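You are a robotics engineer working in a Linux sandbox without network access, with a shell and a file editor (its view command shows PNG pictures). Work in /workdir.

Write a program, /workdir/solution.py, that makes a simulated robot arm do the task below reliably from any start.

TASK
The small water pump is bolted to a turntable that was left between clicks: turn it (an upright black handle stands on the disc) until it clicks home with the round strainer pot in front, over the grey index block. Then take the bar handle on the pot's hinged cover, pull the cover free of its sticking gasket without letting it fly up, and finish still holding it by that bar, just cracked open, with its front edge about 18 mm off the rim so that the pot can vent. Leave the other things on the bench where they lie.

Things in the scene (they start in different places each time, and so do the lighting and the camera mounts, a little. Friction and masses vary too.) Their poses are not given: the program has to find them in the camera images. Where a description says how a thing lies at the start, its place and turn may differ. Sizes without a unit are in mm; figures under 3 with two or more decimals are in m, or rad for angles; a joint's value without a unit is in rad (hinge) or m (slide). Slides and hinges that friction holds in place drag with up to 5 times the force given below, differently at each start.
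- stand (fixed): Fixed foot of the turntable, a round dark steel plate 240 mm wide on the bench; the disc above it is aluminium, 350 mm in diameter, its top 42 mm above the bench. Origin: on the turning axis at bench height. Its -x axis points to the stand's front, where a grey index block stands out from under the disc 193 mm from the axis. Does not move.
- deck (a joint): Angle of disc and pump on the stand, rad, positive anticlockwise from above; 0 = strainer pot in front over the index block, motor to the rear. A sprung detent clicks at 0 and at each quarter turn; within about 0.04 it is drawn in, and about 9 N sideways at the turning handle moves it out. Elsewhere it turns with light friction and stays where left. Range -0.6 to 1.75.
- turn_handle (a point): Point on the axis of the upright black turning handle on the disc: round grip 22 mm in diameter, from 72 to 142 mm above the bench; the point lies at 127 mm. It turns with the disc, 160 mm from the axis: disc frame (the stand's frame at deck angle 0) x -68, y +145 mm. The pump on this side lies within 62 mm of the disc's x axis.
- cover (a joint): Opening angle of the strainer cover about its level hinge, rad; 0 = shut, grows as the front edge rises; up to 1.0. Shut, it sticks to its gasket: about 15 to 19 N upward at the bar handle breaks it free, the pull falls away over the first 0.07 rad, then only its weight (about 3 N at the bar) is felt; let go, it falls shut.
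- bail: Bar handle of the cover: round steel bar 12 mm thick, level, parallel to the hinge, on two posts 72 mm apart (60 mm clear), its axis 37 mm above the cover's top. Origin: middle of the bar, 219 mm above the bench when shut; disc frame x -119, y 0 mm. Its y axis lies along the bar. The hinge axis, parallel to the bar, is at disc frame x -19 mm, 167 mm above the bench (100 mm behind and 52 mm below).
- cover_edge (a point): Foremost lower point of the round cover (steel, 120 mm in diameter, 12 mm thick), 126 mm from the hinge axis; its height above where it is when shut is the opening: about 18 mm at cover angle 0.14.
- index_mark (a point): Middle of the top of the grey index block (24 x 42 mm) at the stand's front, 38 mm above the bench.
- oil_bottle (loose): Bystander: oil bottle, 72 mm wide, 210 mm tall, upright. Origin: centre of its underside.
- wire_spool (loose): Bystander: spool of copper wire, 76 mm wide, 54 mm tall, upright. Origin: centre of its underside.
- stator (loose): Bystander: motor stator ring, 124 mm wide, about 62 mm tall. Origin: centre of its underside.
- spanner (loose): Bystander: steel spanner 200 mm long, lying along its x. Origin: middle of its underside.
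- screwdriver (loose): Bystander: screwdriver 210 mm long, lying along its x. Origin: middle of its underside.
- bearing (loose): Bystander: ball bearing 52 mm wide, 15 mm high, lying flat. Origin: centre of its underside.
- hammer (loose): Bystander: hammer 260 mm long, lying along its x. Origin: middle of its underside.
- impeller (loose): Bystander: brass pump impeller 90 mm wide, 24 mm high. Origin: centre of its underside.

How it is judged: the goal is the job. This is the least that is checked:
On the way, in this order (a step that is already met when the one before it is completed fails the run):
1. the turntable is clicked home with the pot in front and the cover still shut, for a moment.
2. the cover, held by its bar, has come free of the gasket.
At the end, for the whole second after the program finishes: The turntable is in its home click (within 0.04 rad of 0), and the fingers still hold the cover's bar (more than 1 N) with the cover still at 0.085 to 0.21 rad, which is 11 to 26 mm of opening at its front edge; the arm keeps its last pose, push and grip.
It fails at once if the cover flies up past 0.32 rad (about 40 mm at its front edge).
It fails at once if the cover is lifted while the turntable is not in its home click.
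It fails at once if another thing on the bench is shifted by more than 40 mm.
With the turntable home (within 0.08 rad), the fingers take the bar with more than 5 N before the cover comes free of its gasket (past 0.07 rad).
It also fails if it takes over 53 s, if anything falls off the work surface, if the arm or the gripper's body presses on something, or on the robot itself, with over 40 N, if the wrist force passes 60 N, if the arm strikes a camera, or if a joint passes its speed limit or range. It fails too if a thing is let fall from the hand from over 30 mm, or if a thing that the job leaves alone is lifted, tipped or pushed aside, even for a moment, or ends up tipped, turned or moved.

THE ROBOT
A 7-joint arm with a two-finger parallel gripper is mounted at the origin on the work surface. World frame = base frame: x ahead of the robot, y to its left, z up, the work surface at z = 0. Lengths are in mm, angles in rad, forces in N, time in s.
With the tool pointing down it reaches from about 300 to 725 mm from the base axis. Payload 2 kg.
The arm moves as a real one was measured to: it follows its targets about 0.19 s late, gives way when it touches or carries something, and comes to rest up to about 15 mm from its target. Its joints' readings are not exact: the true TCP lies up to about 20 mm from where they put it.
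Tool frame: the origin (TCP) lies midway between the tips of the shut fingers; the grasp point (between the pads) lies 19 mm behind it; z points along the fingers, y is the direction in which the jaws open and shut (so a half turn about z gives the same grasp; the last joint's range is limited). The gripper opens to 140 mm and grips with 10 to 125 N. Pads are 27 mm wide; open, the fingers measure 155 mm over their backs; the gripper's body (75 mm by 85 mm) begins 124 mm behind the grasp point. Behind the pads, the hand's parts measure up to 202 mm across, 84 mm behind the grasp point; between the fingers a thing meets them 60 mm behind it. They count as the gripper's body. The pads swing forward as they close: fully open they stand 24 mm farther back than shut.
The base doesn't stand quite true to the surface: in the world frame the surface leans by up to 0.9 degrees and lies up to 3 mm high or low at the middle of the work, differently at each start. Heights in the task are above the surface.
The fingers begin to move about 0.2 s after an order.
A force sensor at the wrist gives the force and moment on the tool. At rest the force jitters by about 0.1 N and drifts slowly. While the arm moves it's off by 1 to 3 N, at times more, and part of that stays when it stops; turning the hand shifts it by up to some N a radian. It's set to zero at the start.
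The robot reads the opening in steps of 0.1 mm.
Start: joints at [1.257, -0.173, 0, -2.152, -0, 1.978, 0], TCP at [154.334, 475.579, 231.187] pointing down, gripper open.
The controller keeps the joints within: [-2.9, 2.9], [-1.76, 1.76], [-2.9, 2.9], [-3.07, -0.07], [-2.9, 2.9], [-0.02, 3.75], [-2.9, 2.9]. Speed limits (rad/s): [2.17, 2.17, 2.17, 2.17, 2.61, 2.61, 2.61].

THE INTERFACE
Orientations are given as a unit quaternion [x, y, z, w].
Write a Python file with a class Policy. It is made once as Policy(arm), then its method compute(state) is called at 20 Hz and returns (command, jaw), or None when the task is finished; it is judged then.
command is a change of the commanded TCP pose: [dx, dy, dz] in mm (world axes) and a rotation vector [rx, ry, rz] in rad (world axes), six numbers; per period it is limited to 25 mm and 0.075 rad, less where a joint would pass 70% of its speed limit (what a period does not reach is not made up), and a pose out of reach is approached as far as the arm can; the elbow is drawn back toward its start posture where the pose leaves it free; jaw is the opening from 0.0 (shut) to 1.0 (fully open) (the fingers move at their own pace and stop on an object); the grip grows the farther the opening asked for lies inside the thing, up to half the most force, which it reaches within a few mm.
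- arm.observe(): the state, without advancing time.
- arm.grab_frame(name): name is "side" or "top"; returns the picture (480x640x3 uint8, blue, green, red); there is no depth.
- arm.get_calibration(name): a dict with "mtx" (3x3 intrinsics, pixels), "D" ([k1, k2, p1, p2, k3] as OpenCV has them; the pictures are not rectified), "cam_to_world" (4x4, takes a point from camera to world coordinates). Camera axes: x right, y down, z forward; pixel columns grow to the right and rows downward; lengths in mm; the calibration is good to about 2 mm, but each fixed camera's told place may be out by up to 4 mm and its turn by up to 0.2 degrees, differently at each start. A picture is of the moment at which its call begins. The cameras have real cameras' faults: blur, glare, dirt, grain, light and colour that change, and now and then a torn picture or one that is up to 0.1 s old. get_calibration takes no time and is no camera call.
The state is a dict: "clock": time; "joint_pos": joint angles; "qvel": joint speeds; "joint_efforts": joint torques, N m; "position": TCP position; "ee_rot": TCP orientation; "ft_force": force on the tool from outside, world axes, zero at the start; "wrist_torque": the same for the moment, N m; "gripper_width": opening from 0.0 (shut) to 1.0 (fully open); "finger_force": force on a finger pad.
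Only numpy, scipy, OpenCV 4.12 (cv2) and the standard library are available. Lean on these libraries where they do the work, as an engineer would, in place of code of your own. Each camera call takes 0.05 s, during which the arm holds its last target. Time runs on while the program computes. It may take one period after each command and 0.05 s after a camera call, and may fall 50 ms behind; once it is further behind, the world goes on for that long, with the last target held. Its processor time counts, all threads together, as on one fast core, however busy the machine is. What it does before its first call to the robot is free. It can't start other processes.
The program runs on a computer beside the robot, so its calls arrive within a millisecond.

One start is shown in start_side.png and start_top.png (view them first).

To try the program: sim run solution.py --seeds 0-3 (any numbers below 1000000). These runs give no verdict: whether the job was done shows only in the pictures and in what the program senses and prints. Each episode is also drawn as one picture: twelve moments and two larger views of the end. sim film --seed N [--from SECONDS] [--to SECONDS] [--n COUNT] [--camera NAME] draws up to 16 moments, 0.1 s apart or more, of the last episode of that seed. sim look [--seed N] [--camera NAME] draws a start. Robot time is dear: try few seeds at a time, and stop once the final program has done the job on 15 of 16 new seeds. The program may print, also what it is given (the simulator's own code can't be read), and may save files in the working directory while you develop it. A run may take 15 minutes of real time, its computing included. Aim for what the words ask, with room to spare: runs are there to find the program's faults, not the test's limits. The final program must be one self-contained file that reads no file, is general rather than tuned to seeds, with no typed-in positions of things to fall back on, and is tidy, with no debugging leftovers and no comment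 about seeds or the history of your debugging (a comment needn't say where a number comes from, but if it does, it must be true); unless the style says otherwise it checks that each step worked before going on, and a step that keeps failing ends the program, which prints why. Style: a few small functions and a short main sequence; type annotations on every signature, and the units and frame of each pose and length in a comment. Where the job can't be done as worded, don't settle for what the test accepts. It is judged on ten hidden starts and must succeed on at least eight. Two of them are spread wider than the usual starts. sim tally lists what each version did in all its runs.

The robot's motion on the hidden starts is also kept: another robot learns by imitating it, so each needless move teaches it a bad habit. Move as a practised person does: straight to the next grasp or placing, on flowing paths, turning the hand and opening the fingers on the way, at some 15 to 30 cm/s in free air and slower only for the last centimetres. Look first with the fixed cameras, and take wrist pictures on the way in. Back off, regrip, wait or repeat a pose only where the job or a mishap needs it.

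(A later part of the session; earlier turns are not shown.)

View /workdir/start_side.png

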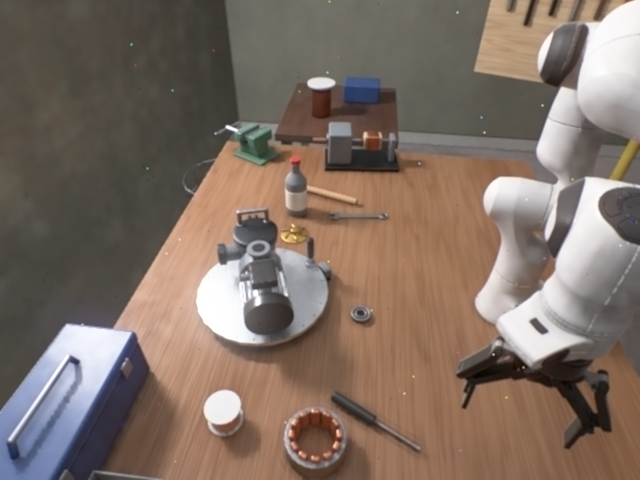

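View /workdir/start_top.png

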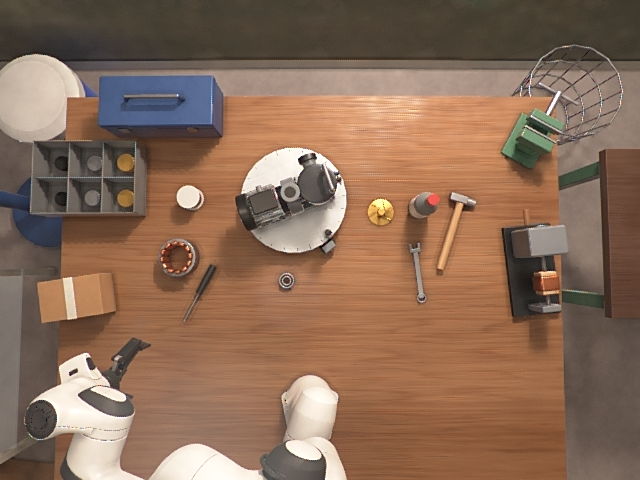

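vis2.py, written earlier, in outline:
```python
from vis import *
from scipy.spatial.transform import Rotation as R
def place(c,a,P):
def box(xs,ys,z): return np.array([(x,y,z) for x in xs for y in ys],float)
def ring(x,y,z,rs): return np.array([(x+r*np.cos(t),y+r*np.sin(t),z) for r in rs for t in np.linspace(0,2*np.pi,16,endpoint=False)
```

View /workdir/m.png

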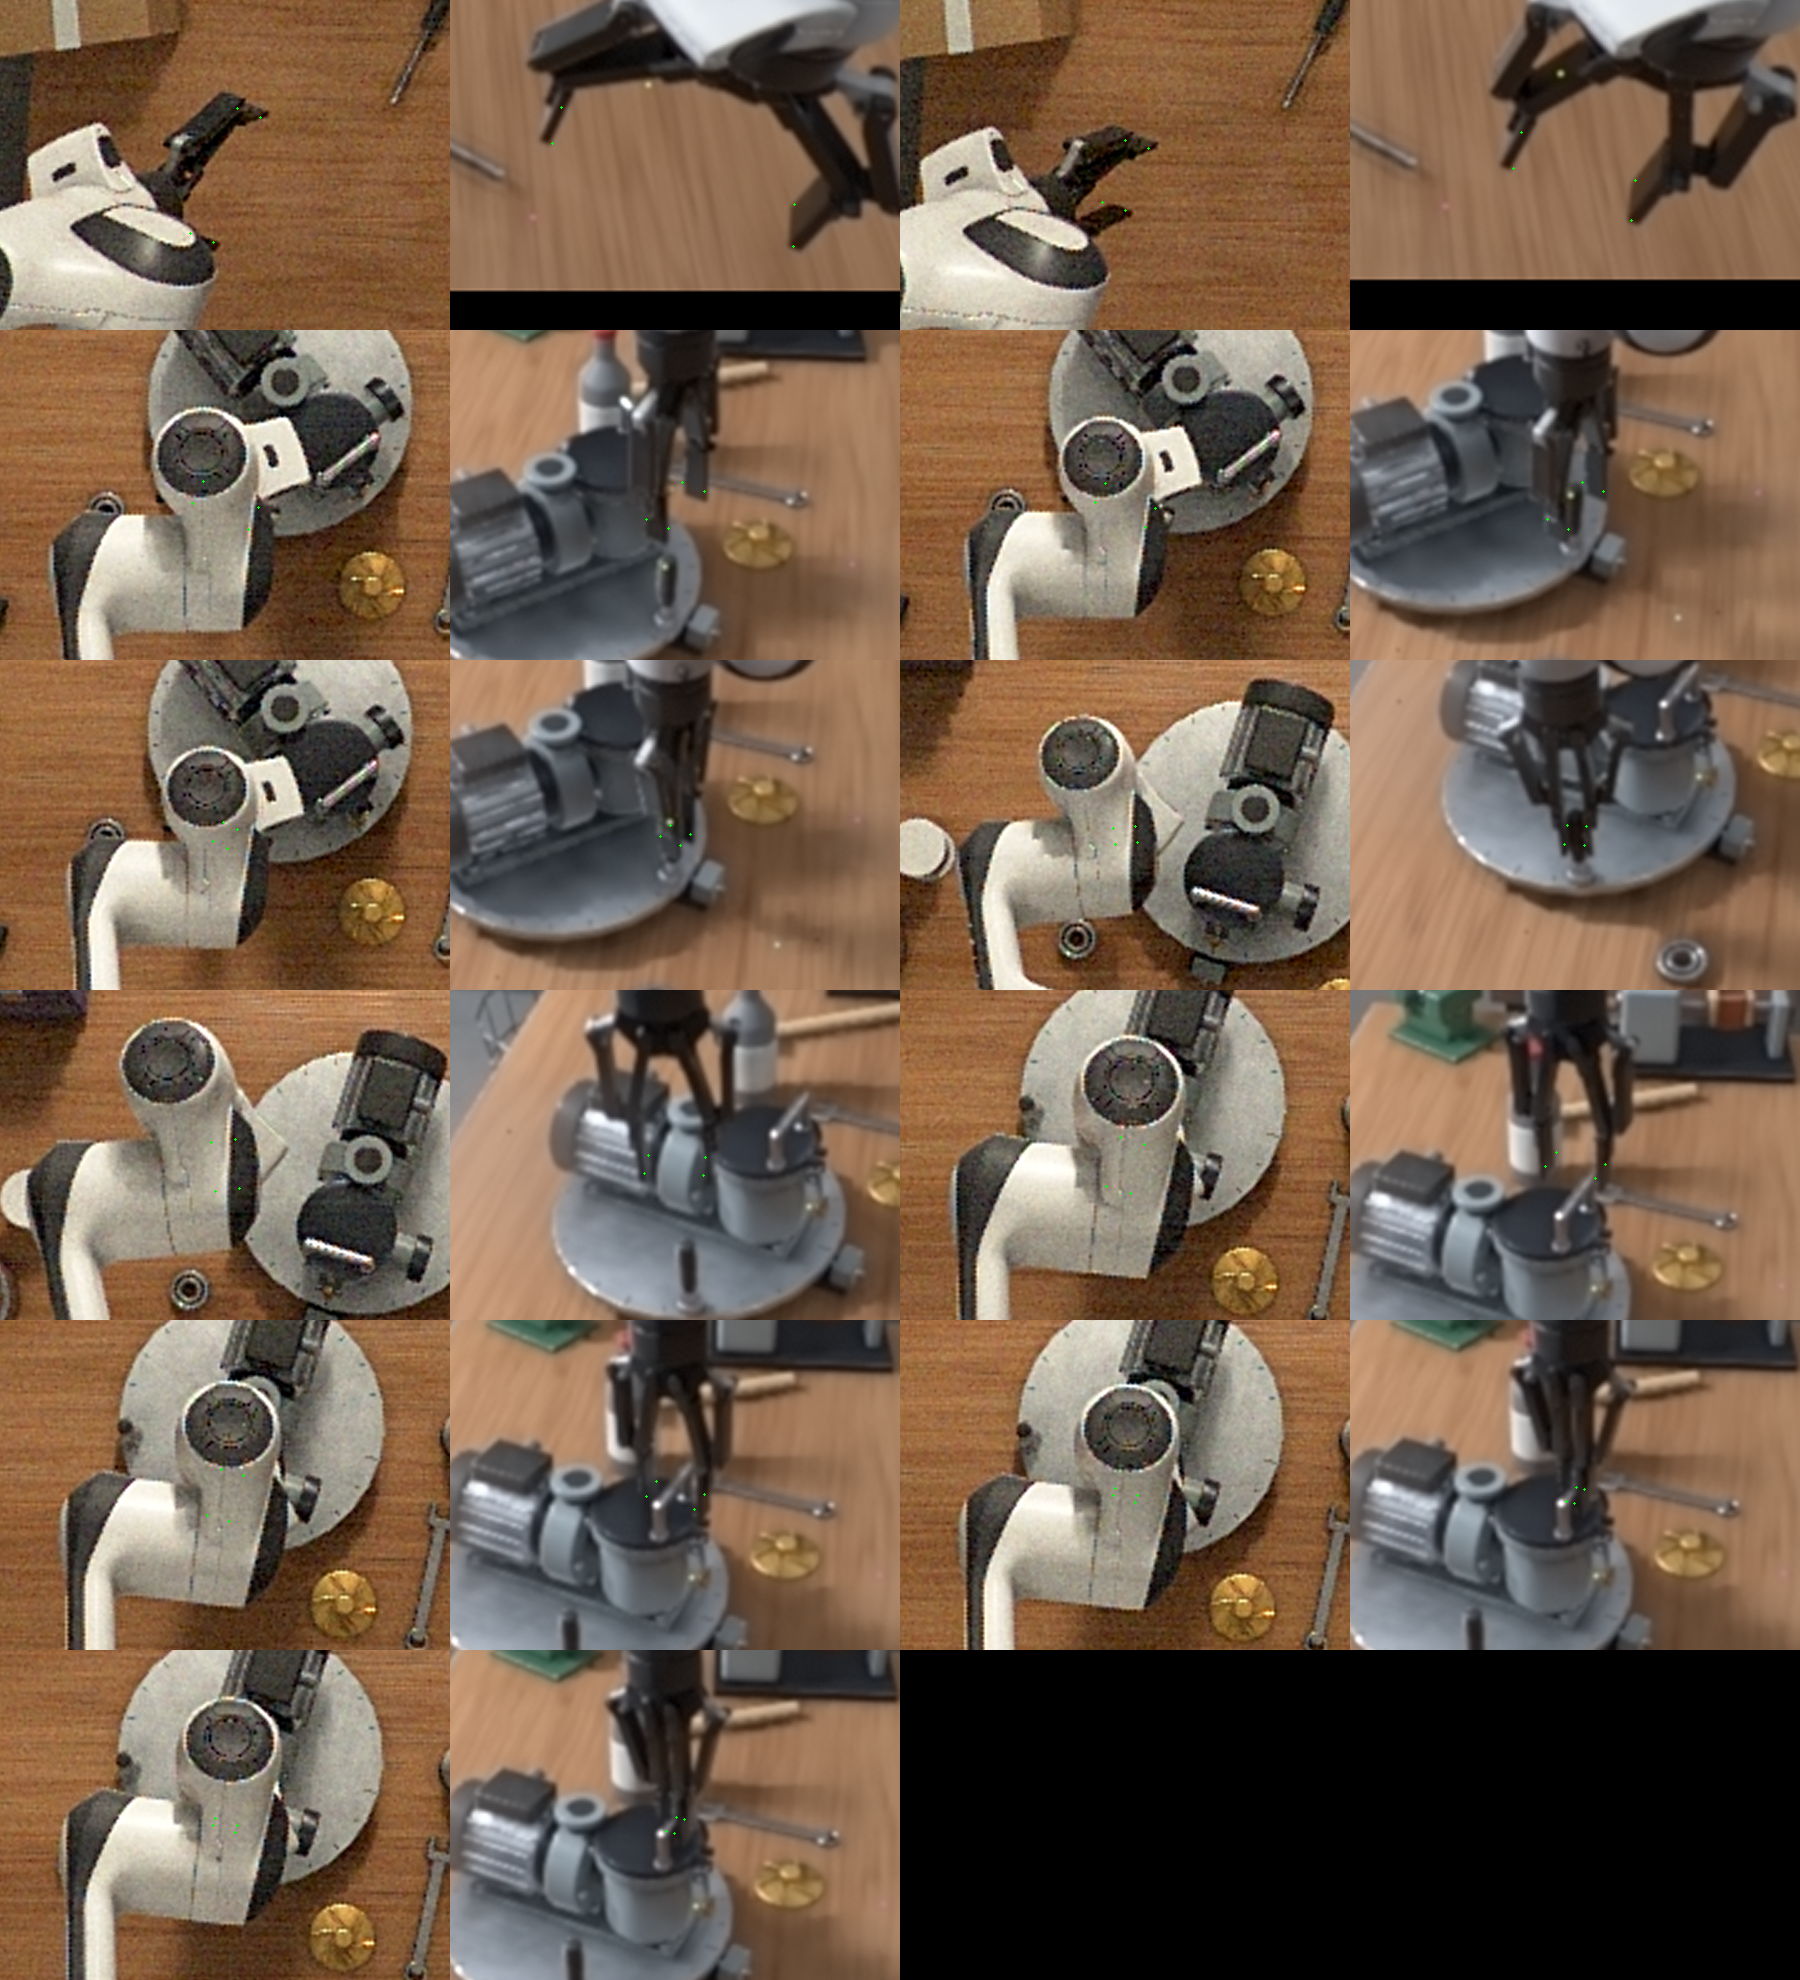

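```bash
cd /workdir; tail -n 36 o.txt | awk 'NR%4==0'; cp data/x.pkl data/x1.pkl; python3 - <<'E'
from vis2 import *
log,fr,cal,(c,a,h)=pickle.load(open('data/x.pkl','rb'))
print(c,a,h)
for k in('start','grip','home','up','over','end'):
    print(k,end=' '); im=fr[k][1]['top'].astype('f4'); angles(im,cal['top'],c)
    g=np.log(fr[k][1]['side'].astype('f4').mean(2)+10); A=np.arange(-.2,.2,.004)+(a if k=='start' else h)
    sc=sample(g,cal['side'],place(c,A,np.concatenate([ring(-68,145,z,[4,9]) for z in range(80,136,8)]))).mean(1); print('   side',A[sc.argmin()])
E
```

```text
22.80  pull [-114.8   -0.3  200.7] e [15.8 -1.1 20.0] F [-6.2  0.6 -7.7] a 1.135 w 9.2 f 61 [ 10  21   2]
23.00  pull [-114.8   -0.4  200.7] e [17.1 -1.0 21.3] F [-6.7  0.7 -8.2] a 1.136 w 9.2 f 61 [ 10  24   2]
23.20  pull [-114.9   -0.4  200.7] e [18.3 -1.0 22.6] F [-6.9  0.9 -8.8] a 1.136 w 9.2 f 61 [ 11  27   2]
23.40  hold [-114.9   -0.4  200.7] e [19.3 -1.0 23.6] F [-7.4  1.1 -9.4] a 1.136 w 9.2 f 61 [ 11  31   2]
23.60  hold [-114.9   -0.4  200.7] e [19.3 -1.0 23.6] F [-7.7  0.8 -9.5] a 1.136 w 9.2 f 61 [ 11  33   2]
23.80  hold [-114.9   -0.4  200.7] e [19.3 -0.9 23.6] F [-7.6  0.9 -9.5] a 1.136 w 9.2 f 61 [ 11  34   2]
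24.00  hold [-114.9   -0.4  200.7] e [19.3 -0.9 23.6] F [-7.7  0.8 -9.6] a 1.136 w 9.2 f 61 [ 11  34   2]
24.20  hold [-114.9   -0.4  200.7] e [19.3 -0.9 23.6] F [-7.8  0.8 -9.5] a 1.136 w 9.2 f 61 [ 11  34   2]
24.40  hold [-114.9   -0.4  200.7] e [19.3 -0.9 23.6] F [-7.7  0.8 -9.6] a 1.136 w 9.2 f 61 [ 11  34   2]
[652.4108308  -79.51097881] 0.6904073464102103 -0.2775926535897906
start deck 0.690 bar -0.008 han 0.004 3.03/1.48 idx -0.286 0.008 0.40/0.09 1.70/0.31 d 0.98
   side 0.6904073464102105
grip deck 0.730 bar -0.056 han -0.148 2.14/2.07 idx -0.190 -0.124 0.12/0.10 0.65/0.35 d 0.92
   side -0.3655926535897905
home deck 0.122 bar -0.148 han 0.004 2.75/2.63 idx -0.282 0.004 0.47/0.17 1.47/0.56 d 0.40
   side -0.2975926535897904
up deck -0.034 bar -0.148 han 0.000 2.81/2.52 idx -0.278 -0.004 0.37/0.16 1.14/0.50 d 0.24
   side -0.2895926535897904
over deck 1.310 bar -0.148 han 0.000 1.09/1.01 idx 0.102 -0.148 0.12/0.10 0.55/0.89 d 1.21
   side -0.2895926535897904
end deck -0.258 bar 0.072 han 0.000 1.09/1.05 idx -1.218 0.148 0.12/0.11 0.12/0.92 d 0.96
   side -0.2855926535897904
```

```bash
cd /workdir; cat > vis3.py <<'E'
from vis2 import *
import time
LINKS=[((73.8,-24),(73.8,-89),7.5,27),((80,-62),(80,-108),9,16),((78,-107),(96,-113),12,27),((79,-105),(40,-151),11,37),((97,-109),(77,-154),12,27)]
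def corners(a,b,t,w):
    a,b=np.array(a,float),np.array(b,float); d=(b-a)/np.linalg.norm(b-a); n=np.array([-d[1],d[0]])*t/2
    return np.array([[x,*(p+s*n)] for x in(-w/2,w/2) for p in(a,b) for s in(-1,1)])
def mask(cal,st,o,k,size,off=0):
    M=np.zeros(size,'u1'); Rm=R.from_quat(st['ee_rot'])
    for l in LINKS:
        for s in(1,-1):
            uv=(project(cal,st['position']+off+Rm.apply(corners(*l)*[1,s,1]))-o)*k
            cv2.fillConvexPoly(M,cv2.convexHull((uv*16).round().astype('i4')),1,shift=4)
    return M
def fit(d):
    st=d['state']; g=np.arange(-24,24.1,1); O=np.stack(np.meshgrid(g,g,g,indexing='ij'),-1).reshape(len(g),-1,3); tot=0; info=[]
    mid=st['position']+[0,0,70]
    for n in('top','side'):
        cal=d[n+'_cal']; M=mask(cal,st,0,3,(1440,1920))
        S=cv2.resize(cv2.GaussianBlur(M*255,(0,0),2.5),None,fx=1/3,fy=1/3,interpolation=cv2.INTER_NEAREST).astype('f4')/255
        x,y,w,h=cv2.boundingRect((S>0).astype('u1'))
        r=np.log(d[n+'_m'][...,2]+10); lo,hi=np.percentile(r[y:y+h,x:x+w],[8,55]); dark=np.clip((hi-r)/(hi-lo),0,1)
        gr=lambda I:np.dstack(np.gradient(I)).astype('f4')
        T=gr(S)[y:y+h,x:x+w]; P=30
        I=np.pad(gr(dark),((P,P),(P,P),(0,0)))[y:y+h+2*P,x:x+w+2*P]
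        sc=cv2.matchTemplate(I,T,cv2.TM_CCORR)/(T*T).sum()
        uv=(project(cal,mid+O)-project(cal,mid)+P).astype('f4')
        v=cv2.remap(sc,uv,None,cv2.INTER_CUBIC); tot=tot+v; info.append((sc.max(),v))
    i=np.unravel_index(tot.argmax(),tot.shape)
    return O[i],[(round(float(m),2),round(float(v[i]),2)) for m,v in info]
if __name__=='__main__':
  out=[];A=[]
  for s in range(16):
    d=load(s); st=d['state']; t=time.time(); off,info=fit(d); print(s,off,info,time.time()-t); A.append(off)
    for n in('top','side'):
        o=project(d[n+'_cal'],st['position']+[0,0,70])-([45,40] if n=='top' else [90,70]); k=5 if n=='top' else 2.5
        I=cv2.warpAffine(d[n+'_m'],np.array([[k,0,-k*o[0]],[0,k,-k*o[1]]]),(450,330),flags=cv2.INTER_CUBIC)
        cv2.drawContours(I,cv2.findContours(mask(d[n+'_cal'],st,o,k,(330,450),off),cv2.RETR_LIST,cv2.CHAIN_APPROX_NONE)[0],-1,(0,255,0),1)
        out.append(I)
  print(np.mean(A,0),np.std(A,0))
  cv2.imwrite('m.png',np.vstack([np.hstack(out[i*4:i*4+4]) for i in range(4)]).clip(0,255).astype('u1'))
E
python3 vis3.py
```

View /workdir/m.png

```text
0 [-2.  0. -3.] [(0.32, 0.32), (0.21, 0.16)] 0.05842995643615723
1 [-9. -4. -5.] [(0.28, 0.28), (0.2, 0.15)] 0.034446001052856445
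2 [ -5.  -5. -14.] [(0.3, 0.3), (0.22, 0.17)] 0.033600568771362305
3 [ -9.  -7. -15.] [(0.33, 0.34), (0.21, 0.19)] 0.03149104118347168
4 [ -9.  -8. -13.] [(0.3, 0.3), (0.23, 0.18)] 0.04405617713928223
5 [ -8.  -7. -10.] [(0.31, 0.31), (0.2, 0.18)] 0.038642168045043945
6 [-9. -2. -5.] [(0.32, 0.32), (0.23, 0.17)] 0.03278040885925293
7 [-8. -4. -6.] [(0.36, 0.37), (0.19, 0.17)] 0.03529953956604004
8 [-3. -3.  0.] [(0.29, 0.29), (0.22, 0.17)] 0.0499112606048584
9 [ -4.  -3. -14.] [(0.28, 0.28), (0.23, 0.18)] 0.04392385482788086
10 [-4.  0. -8.] [(0.36, 0.36), (0.22, 0.21)] 0.036664485931396484
11 [-12. -13.   0.] [(0.31, 0.31), (0.22, 0.08)] 0.03669857978820801
12 [ -8.  -5. -10.] [(0.27, 0.27), (0.21, 0.18)] 0.04384660720825195
13 [-6. -5. -9.] [(0.31, 0.33), (0.2, 0.2)] 0.03364086151123047
14 [ -9.  -7. -12.] [(0.29, 0.28), (0.22, 0.18)] 0.031293392181396484
15 [-11.  -4. -11.] [(0.33, 0.34), (0.2, 0.17)] 0.03418564796447754
[-7.25   -4.8125 -8.4375] [2.81735692 3.10682213 4.68999933]
```

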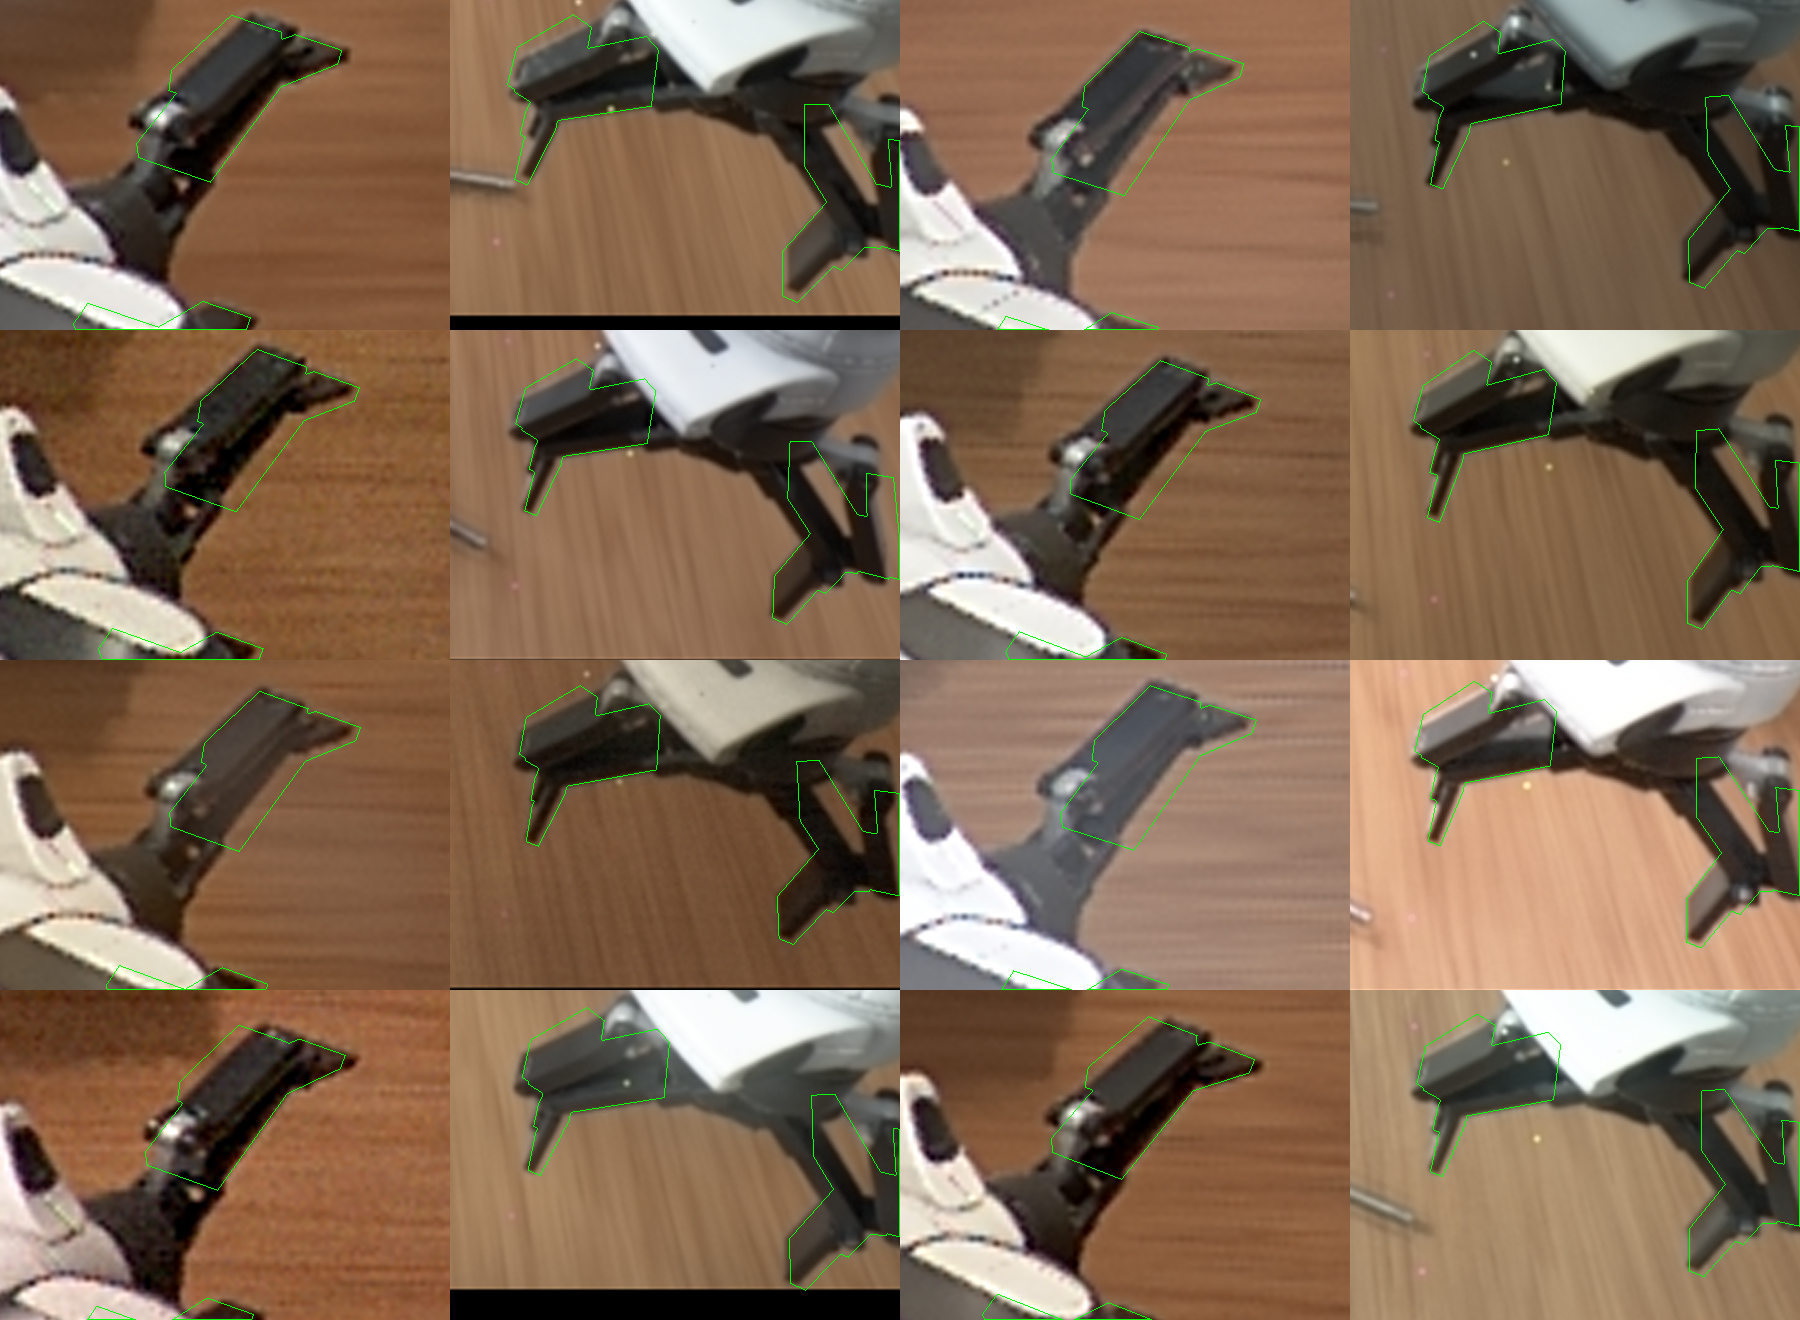

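```bash
cd /workdir; cat > opt.py <<'E'
import vis3
from vis3 import *
cv2.setNumThreads(1)
D=[load(s) for s in (0,2,3,5,6,7,10,13)]
gr=lambda I:np.dstack(np.gradient(I)).astype('f4')
V=[]
for d in D:
    for n in('top','side'):
        cal=d[n+'_cal']; x,y,w,h=cv2.boundingRect(mask(cal,d['state'],0,1,(480,640)))
        r=np.log(d[n+'_m'][...,2]+10); lo,hi=np.percentile(r[y:y+h,x:x+w],[8,55]); r=np.exp(r);lo,hi=np.exp([lo,hi]); dark=np.clip((hi-r)/(hi-lo),0,1)
        x-=10;y-=10;w=min(w+20,640-x);h=min(h+20,480-y);P=10
        V.append((cal,d['state'],np.array([x,y]),(h*3,w*3),np.pad(gr(dark),((P,P),(P,P),(0,0)))[y:y+h+2*P,x:x+w+2*P]))
def setp(p): vis3.LINKS[:]=[((q[0],q[1]),(q[2],q[3]),q[4],q[5]) for q in p]
def score(p):
    setp(p); t=0
    for cal,st,o,sz,I in V:
        T=gr(cv2.GaussianBlur(mask(cal,st,o,3,sz)*255,(0,0),2.5)[::3,::3]/255.)
        sc=cv2.matchTemplate(I,T,cv2.TM_CCORR)/np.sqrt((T*T).sum()*(I*I).sum())
        t+=cv2.resize(sc,None,fx=5,fy=5,interpolation=cv2.INTER_CUBIC).max()
    return t/len(V)
p=np.array([[*a,*b,t,w] for a,b,t,w in LINKS],float); best=score(p); print(best)
for step in(6,4,4,3,2,2,2,1,1):
    for i in range(5):
        for j in range(6):
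            if i==0 and j!=3: continue
            for s in(step,-step):
                q=p.copy(); q[i,j]+=s
                if q[i,4:].min()<4: continue
                v=score(q)
                if v>best: best,p=v,q; break
    print(step,best,flush=True)
print(p); setp(p); np.save('links.npy',p)
E
time python3 opt.py; sed -i "s/^def corners/import os\nif os.path.exists('links.npy'): LINKS=[((q[0],q[1]),(q[2],q[3]),q[4],q[5]) for q in np.load('links.npy')]\ndef corners/; s/r=np.log(d\[n+'_m'\]\[...,2\]+10)/r=d[n+'_m'][...,2]/" vis3.py; python3 vis3.py
```

View /workdir/m.png

```text
0.21390165
6 0.31603092
4 0.36564404
4 0.38922337
3 0.40018195
2 0.40716332
2 0.40886825
2 0.4091614
1 0.41270646
1 0.41726395
[[  73.8  -24.    73.8  -81.     7.5   27. ]
 [  77.   -59.    82.  -100.     6.    17. ]
 [  80.  -113.    85.  -115.    20.    30. ]
 [  77.   -98.    20.  -152.     7.    27. ]
 [  95.   -96.    66.  -156.    11.    23. ]]
0 [-3. -1.  0.] [(0.48, 0.49), (0.49, 0.49)] 0.03689098358154297
1 [-3. -1. -2.] [(0.44, 0.32), (0.44, 0.45)] 0.03510260581970215
2 [ -1.  -2. -10.] [(0.51, 0.51), (0.51, 0.51)] 0.03482389450073242
3 [-6. -4. -7.] [(0.5, 0.52), (0.5, 0.51)] 0.03528404235839844
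4 [-5. -4. -6.] [(0.52, 0.52), (0.5, 0.51)] 0.027748823165893555
5 [-4. -3. -2.] [(0.47, 0.49), (0.45, 0.45)] 0.02936100959777832
6 [ -9.  -5. -10.] [(0.48, 0.5), (0.51, 0.5)] 0.031725406646728516
7 [-7. -6. -8.] [(0.53, 0.53), (0.45, 0.46)] 0.03289651870727539
8 [-5. -5.  0.] [(0.41, 0.42), (0.49, 0.5)] 0.02896714210510254
9 [-1.  0. -5.] [(0.49, 0.47), (0.5, 0.47)] 0.028288602828979492
10 [-6. -1. -5.] [(0.48, 0.43), (0.52, 0.53)] 0.026692867279052734
11 [-5. -8. -7.] [(0.42, 0.25), (0.49, 0.51)] 0.0398564338684082
12 [-4. -1. -2.] [(0.43, 0.41), (0.49, 0.48)] 0.03032064437866211
13 [-5. -2.  0.] [(0.47, 0.38), (0.51, 0.49)] 0.0308074951171875
14 [-5. -4. -5.] [(0.45, 0.37), (0.48, 0.49)] 0.030217647552490234
15 [-7.  0. -4.] [(0.47, 0.49), (0.44, 0.44)] 0.030244827270507812
[-4.75   -2.9375 -4.5625] [2.04633819 2.24913178 3.23976755]

real	0m22.458s
user	0m22.582s
sys	0m0.228s
```

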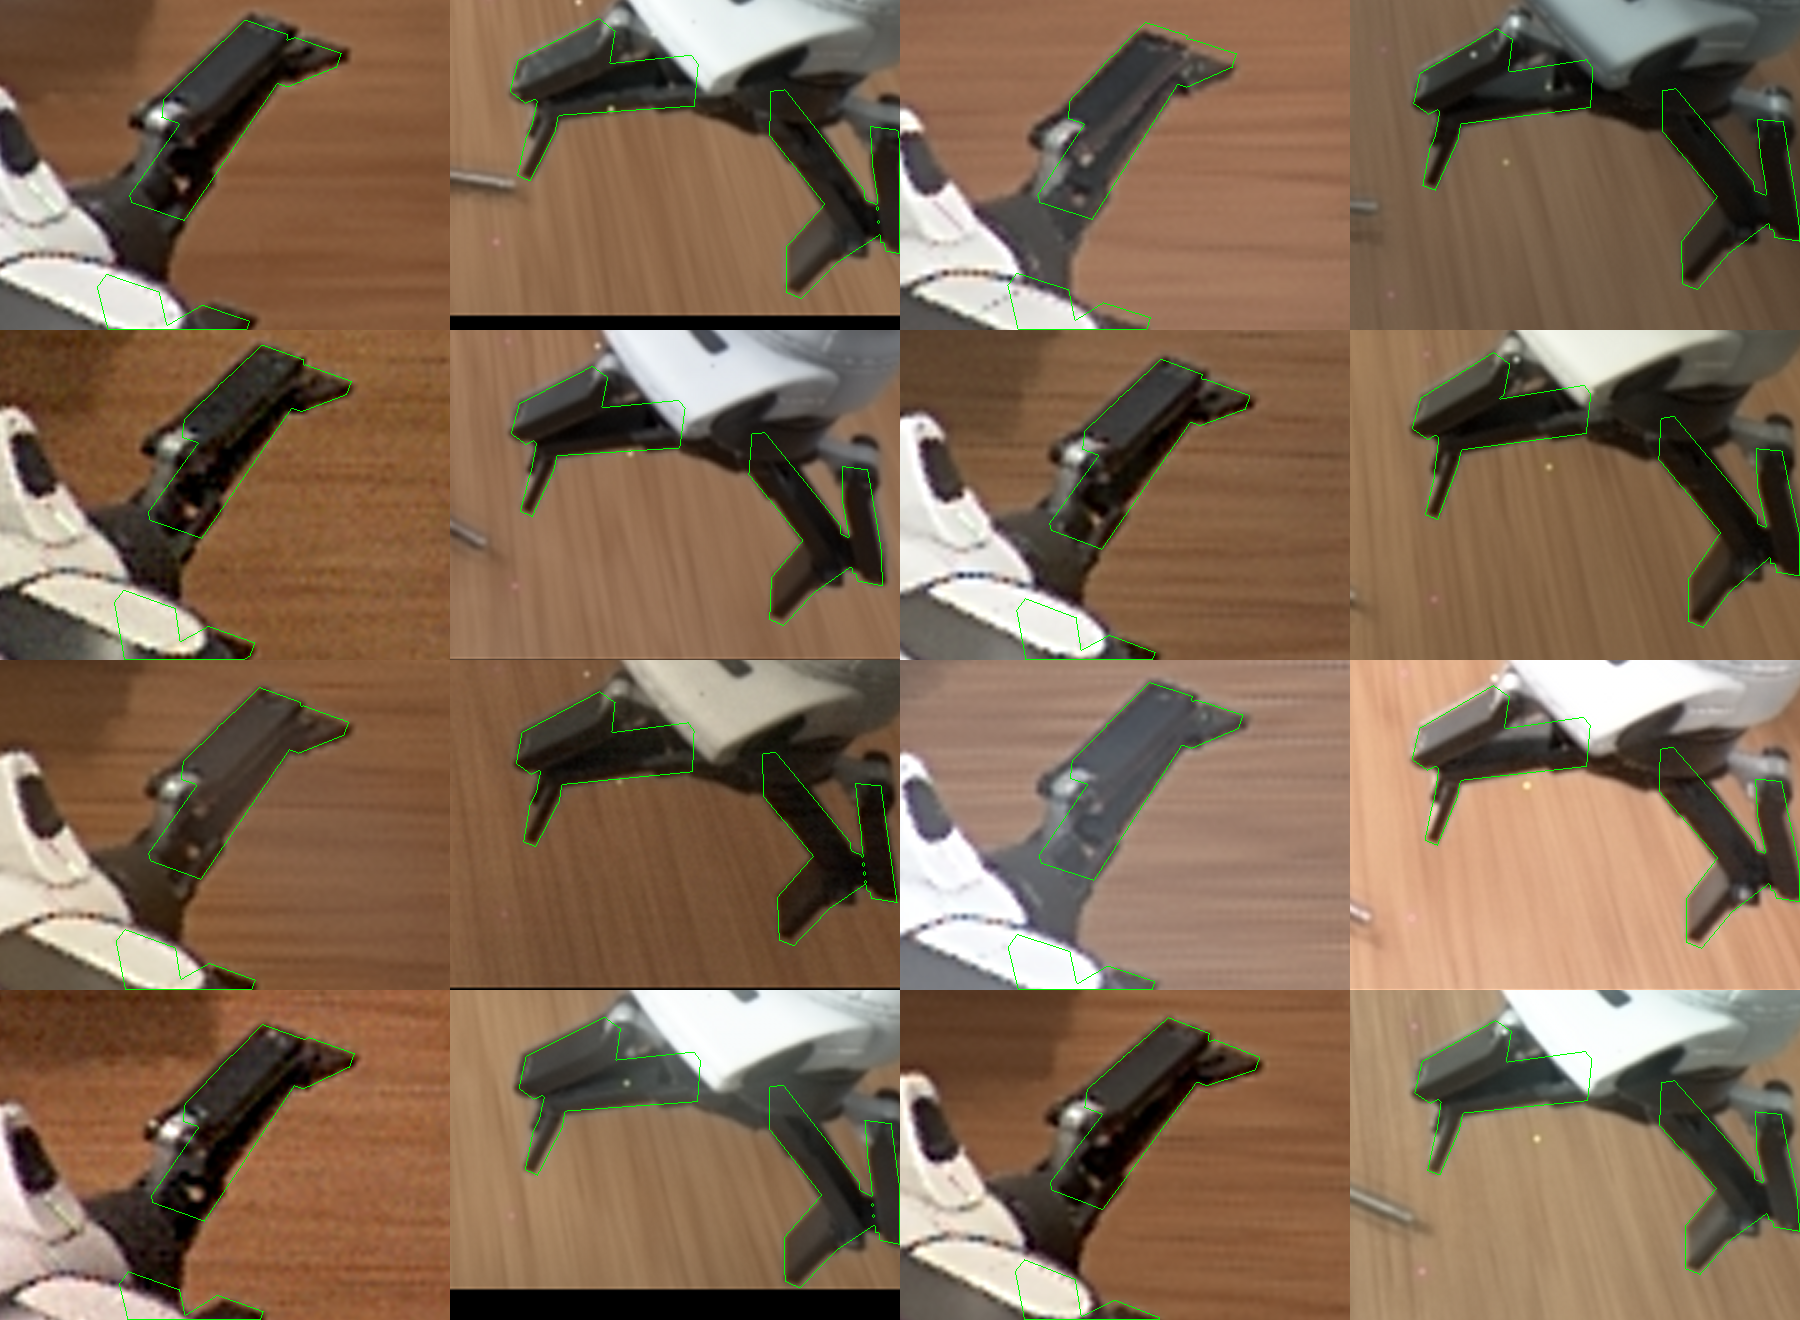

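```bash
cd /workdir; cat > opt2.py <<'E'
from vis2 import *
import io,contextlib,itertools
S=[]
for s in range(16):
    d=load(s); im,cal=d['top_m'],d['top_cal']; c,*_=disc(im,cal)
    with contextlib.redirect_stdout(io.StringIO()): a,h=angles(im,cal,c)
    S.append((np.log(im.mean(2)+10),cal,c,a))
def con(B,D,A=np.zeros(1)): return np.array([sample(g,cal,place(c,a+A,B)).mean(1)-sample(g,cal,place(c,a+A,D)).mean(1) for g,cal,c,a in S])
F={'cowl':(lambda z,r,x:(box(L(x,x+20,6),[-r-4,r+4],z),box(L(x,x+20,6),[-r+3,r-3],z)),[range(90,150,5),range(50,64,2),range(125,150,5)]),
'cap':(lambda z,r,x,y:(box([x-r-4,x+r+4],L(y-6,y+6,4),z),box([x-r+3,x+r-3],L(y-6,y+6,4),z)),[range(90,150,5),range(24,34,2),range(-92,-78,1),(-100,-96,-92)]),
'bar':(lambda z,x:(box([x-2,x+2],L(-36,36,13),z),box([x-10,x+10],L(-36,36,13),z)),[range(204,235,3),range(-124,-114)]),
'han':(lambda z,t:(np.r_[ring(-68+.906*t,145+.425*t,z,[3]),ring(-68-.906*t,145-.425*t,z,[3])],ring(-68,145,z,[4,8])),[range(120,150,3),range(14,28,2)])}
A=np.arange(-.2,.2,.002)
np.set_printoptions(precision=2,suppress=True,linewidth=200)
for k,(f,rg) in F.items():
    b=max(itertools.product(*rg),key=lambda p:con(*f(*p)).mean()); v=con(*f(*b),A); print(k,b,(A[v.argmax(1)]*1000).round(),v.max(1))
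E
python3 opt2.py
```

```text
cowl (125, 56, 135) [-20. -12.  -8.  -2. -24. -20. -14. -30.  -2.  22. -30.  12.  24.   0.  26. -28.] [1.27 0.85 1.31 1.2  1.38 0.67 1.43 1.16 0.71 0.59 1.52 0.58 0.92 0.69 0.91 0.99]
cap (110, 28, -86, -96) [ -4.  20.  -4. -16.   6.  -8.   8. -18.   4.  24.   0.  10.  26.  16.  30. -16.] [1.55 1.6  1.74 1.66 1.48 1.69 1.92 1.85 2.22 0.93 1.58 0.78 1.66 1.61 1.69 2.25]
bar (213, -118) [-46.  26. -10. -30. -16.  -4. -32. -18.   8.   8. -16. -22.  10.  14.  14.  -6.] [1.37 0.74 1.26 0.79 0.6  0.61 1.4  1.08 1.2  0.64 1.06 0.48 0.93 0.67 0.91 0.84]
han (129, 26) [-16. -12. -10.  -4. -12.  -8.  -2.  52.  -8.   4. -24.  -6.   2.  -6.   0.  -2.] [0.56 1.   0.74 0.62 1.08 0.45 1.21 0.61 0.78 0.51 0.95 0.32 0.85 0.69 0.85 0.73]
```

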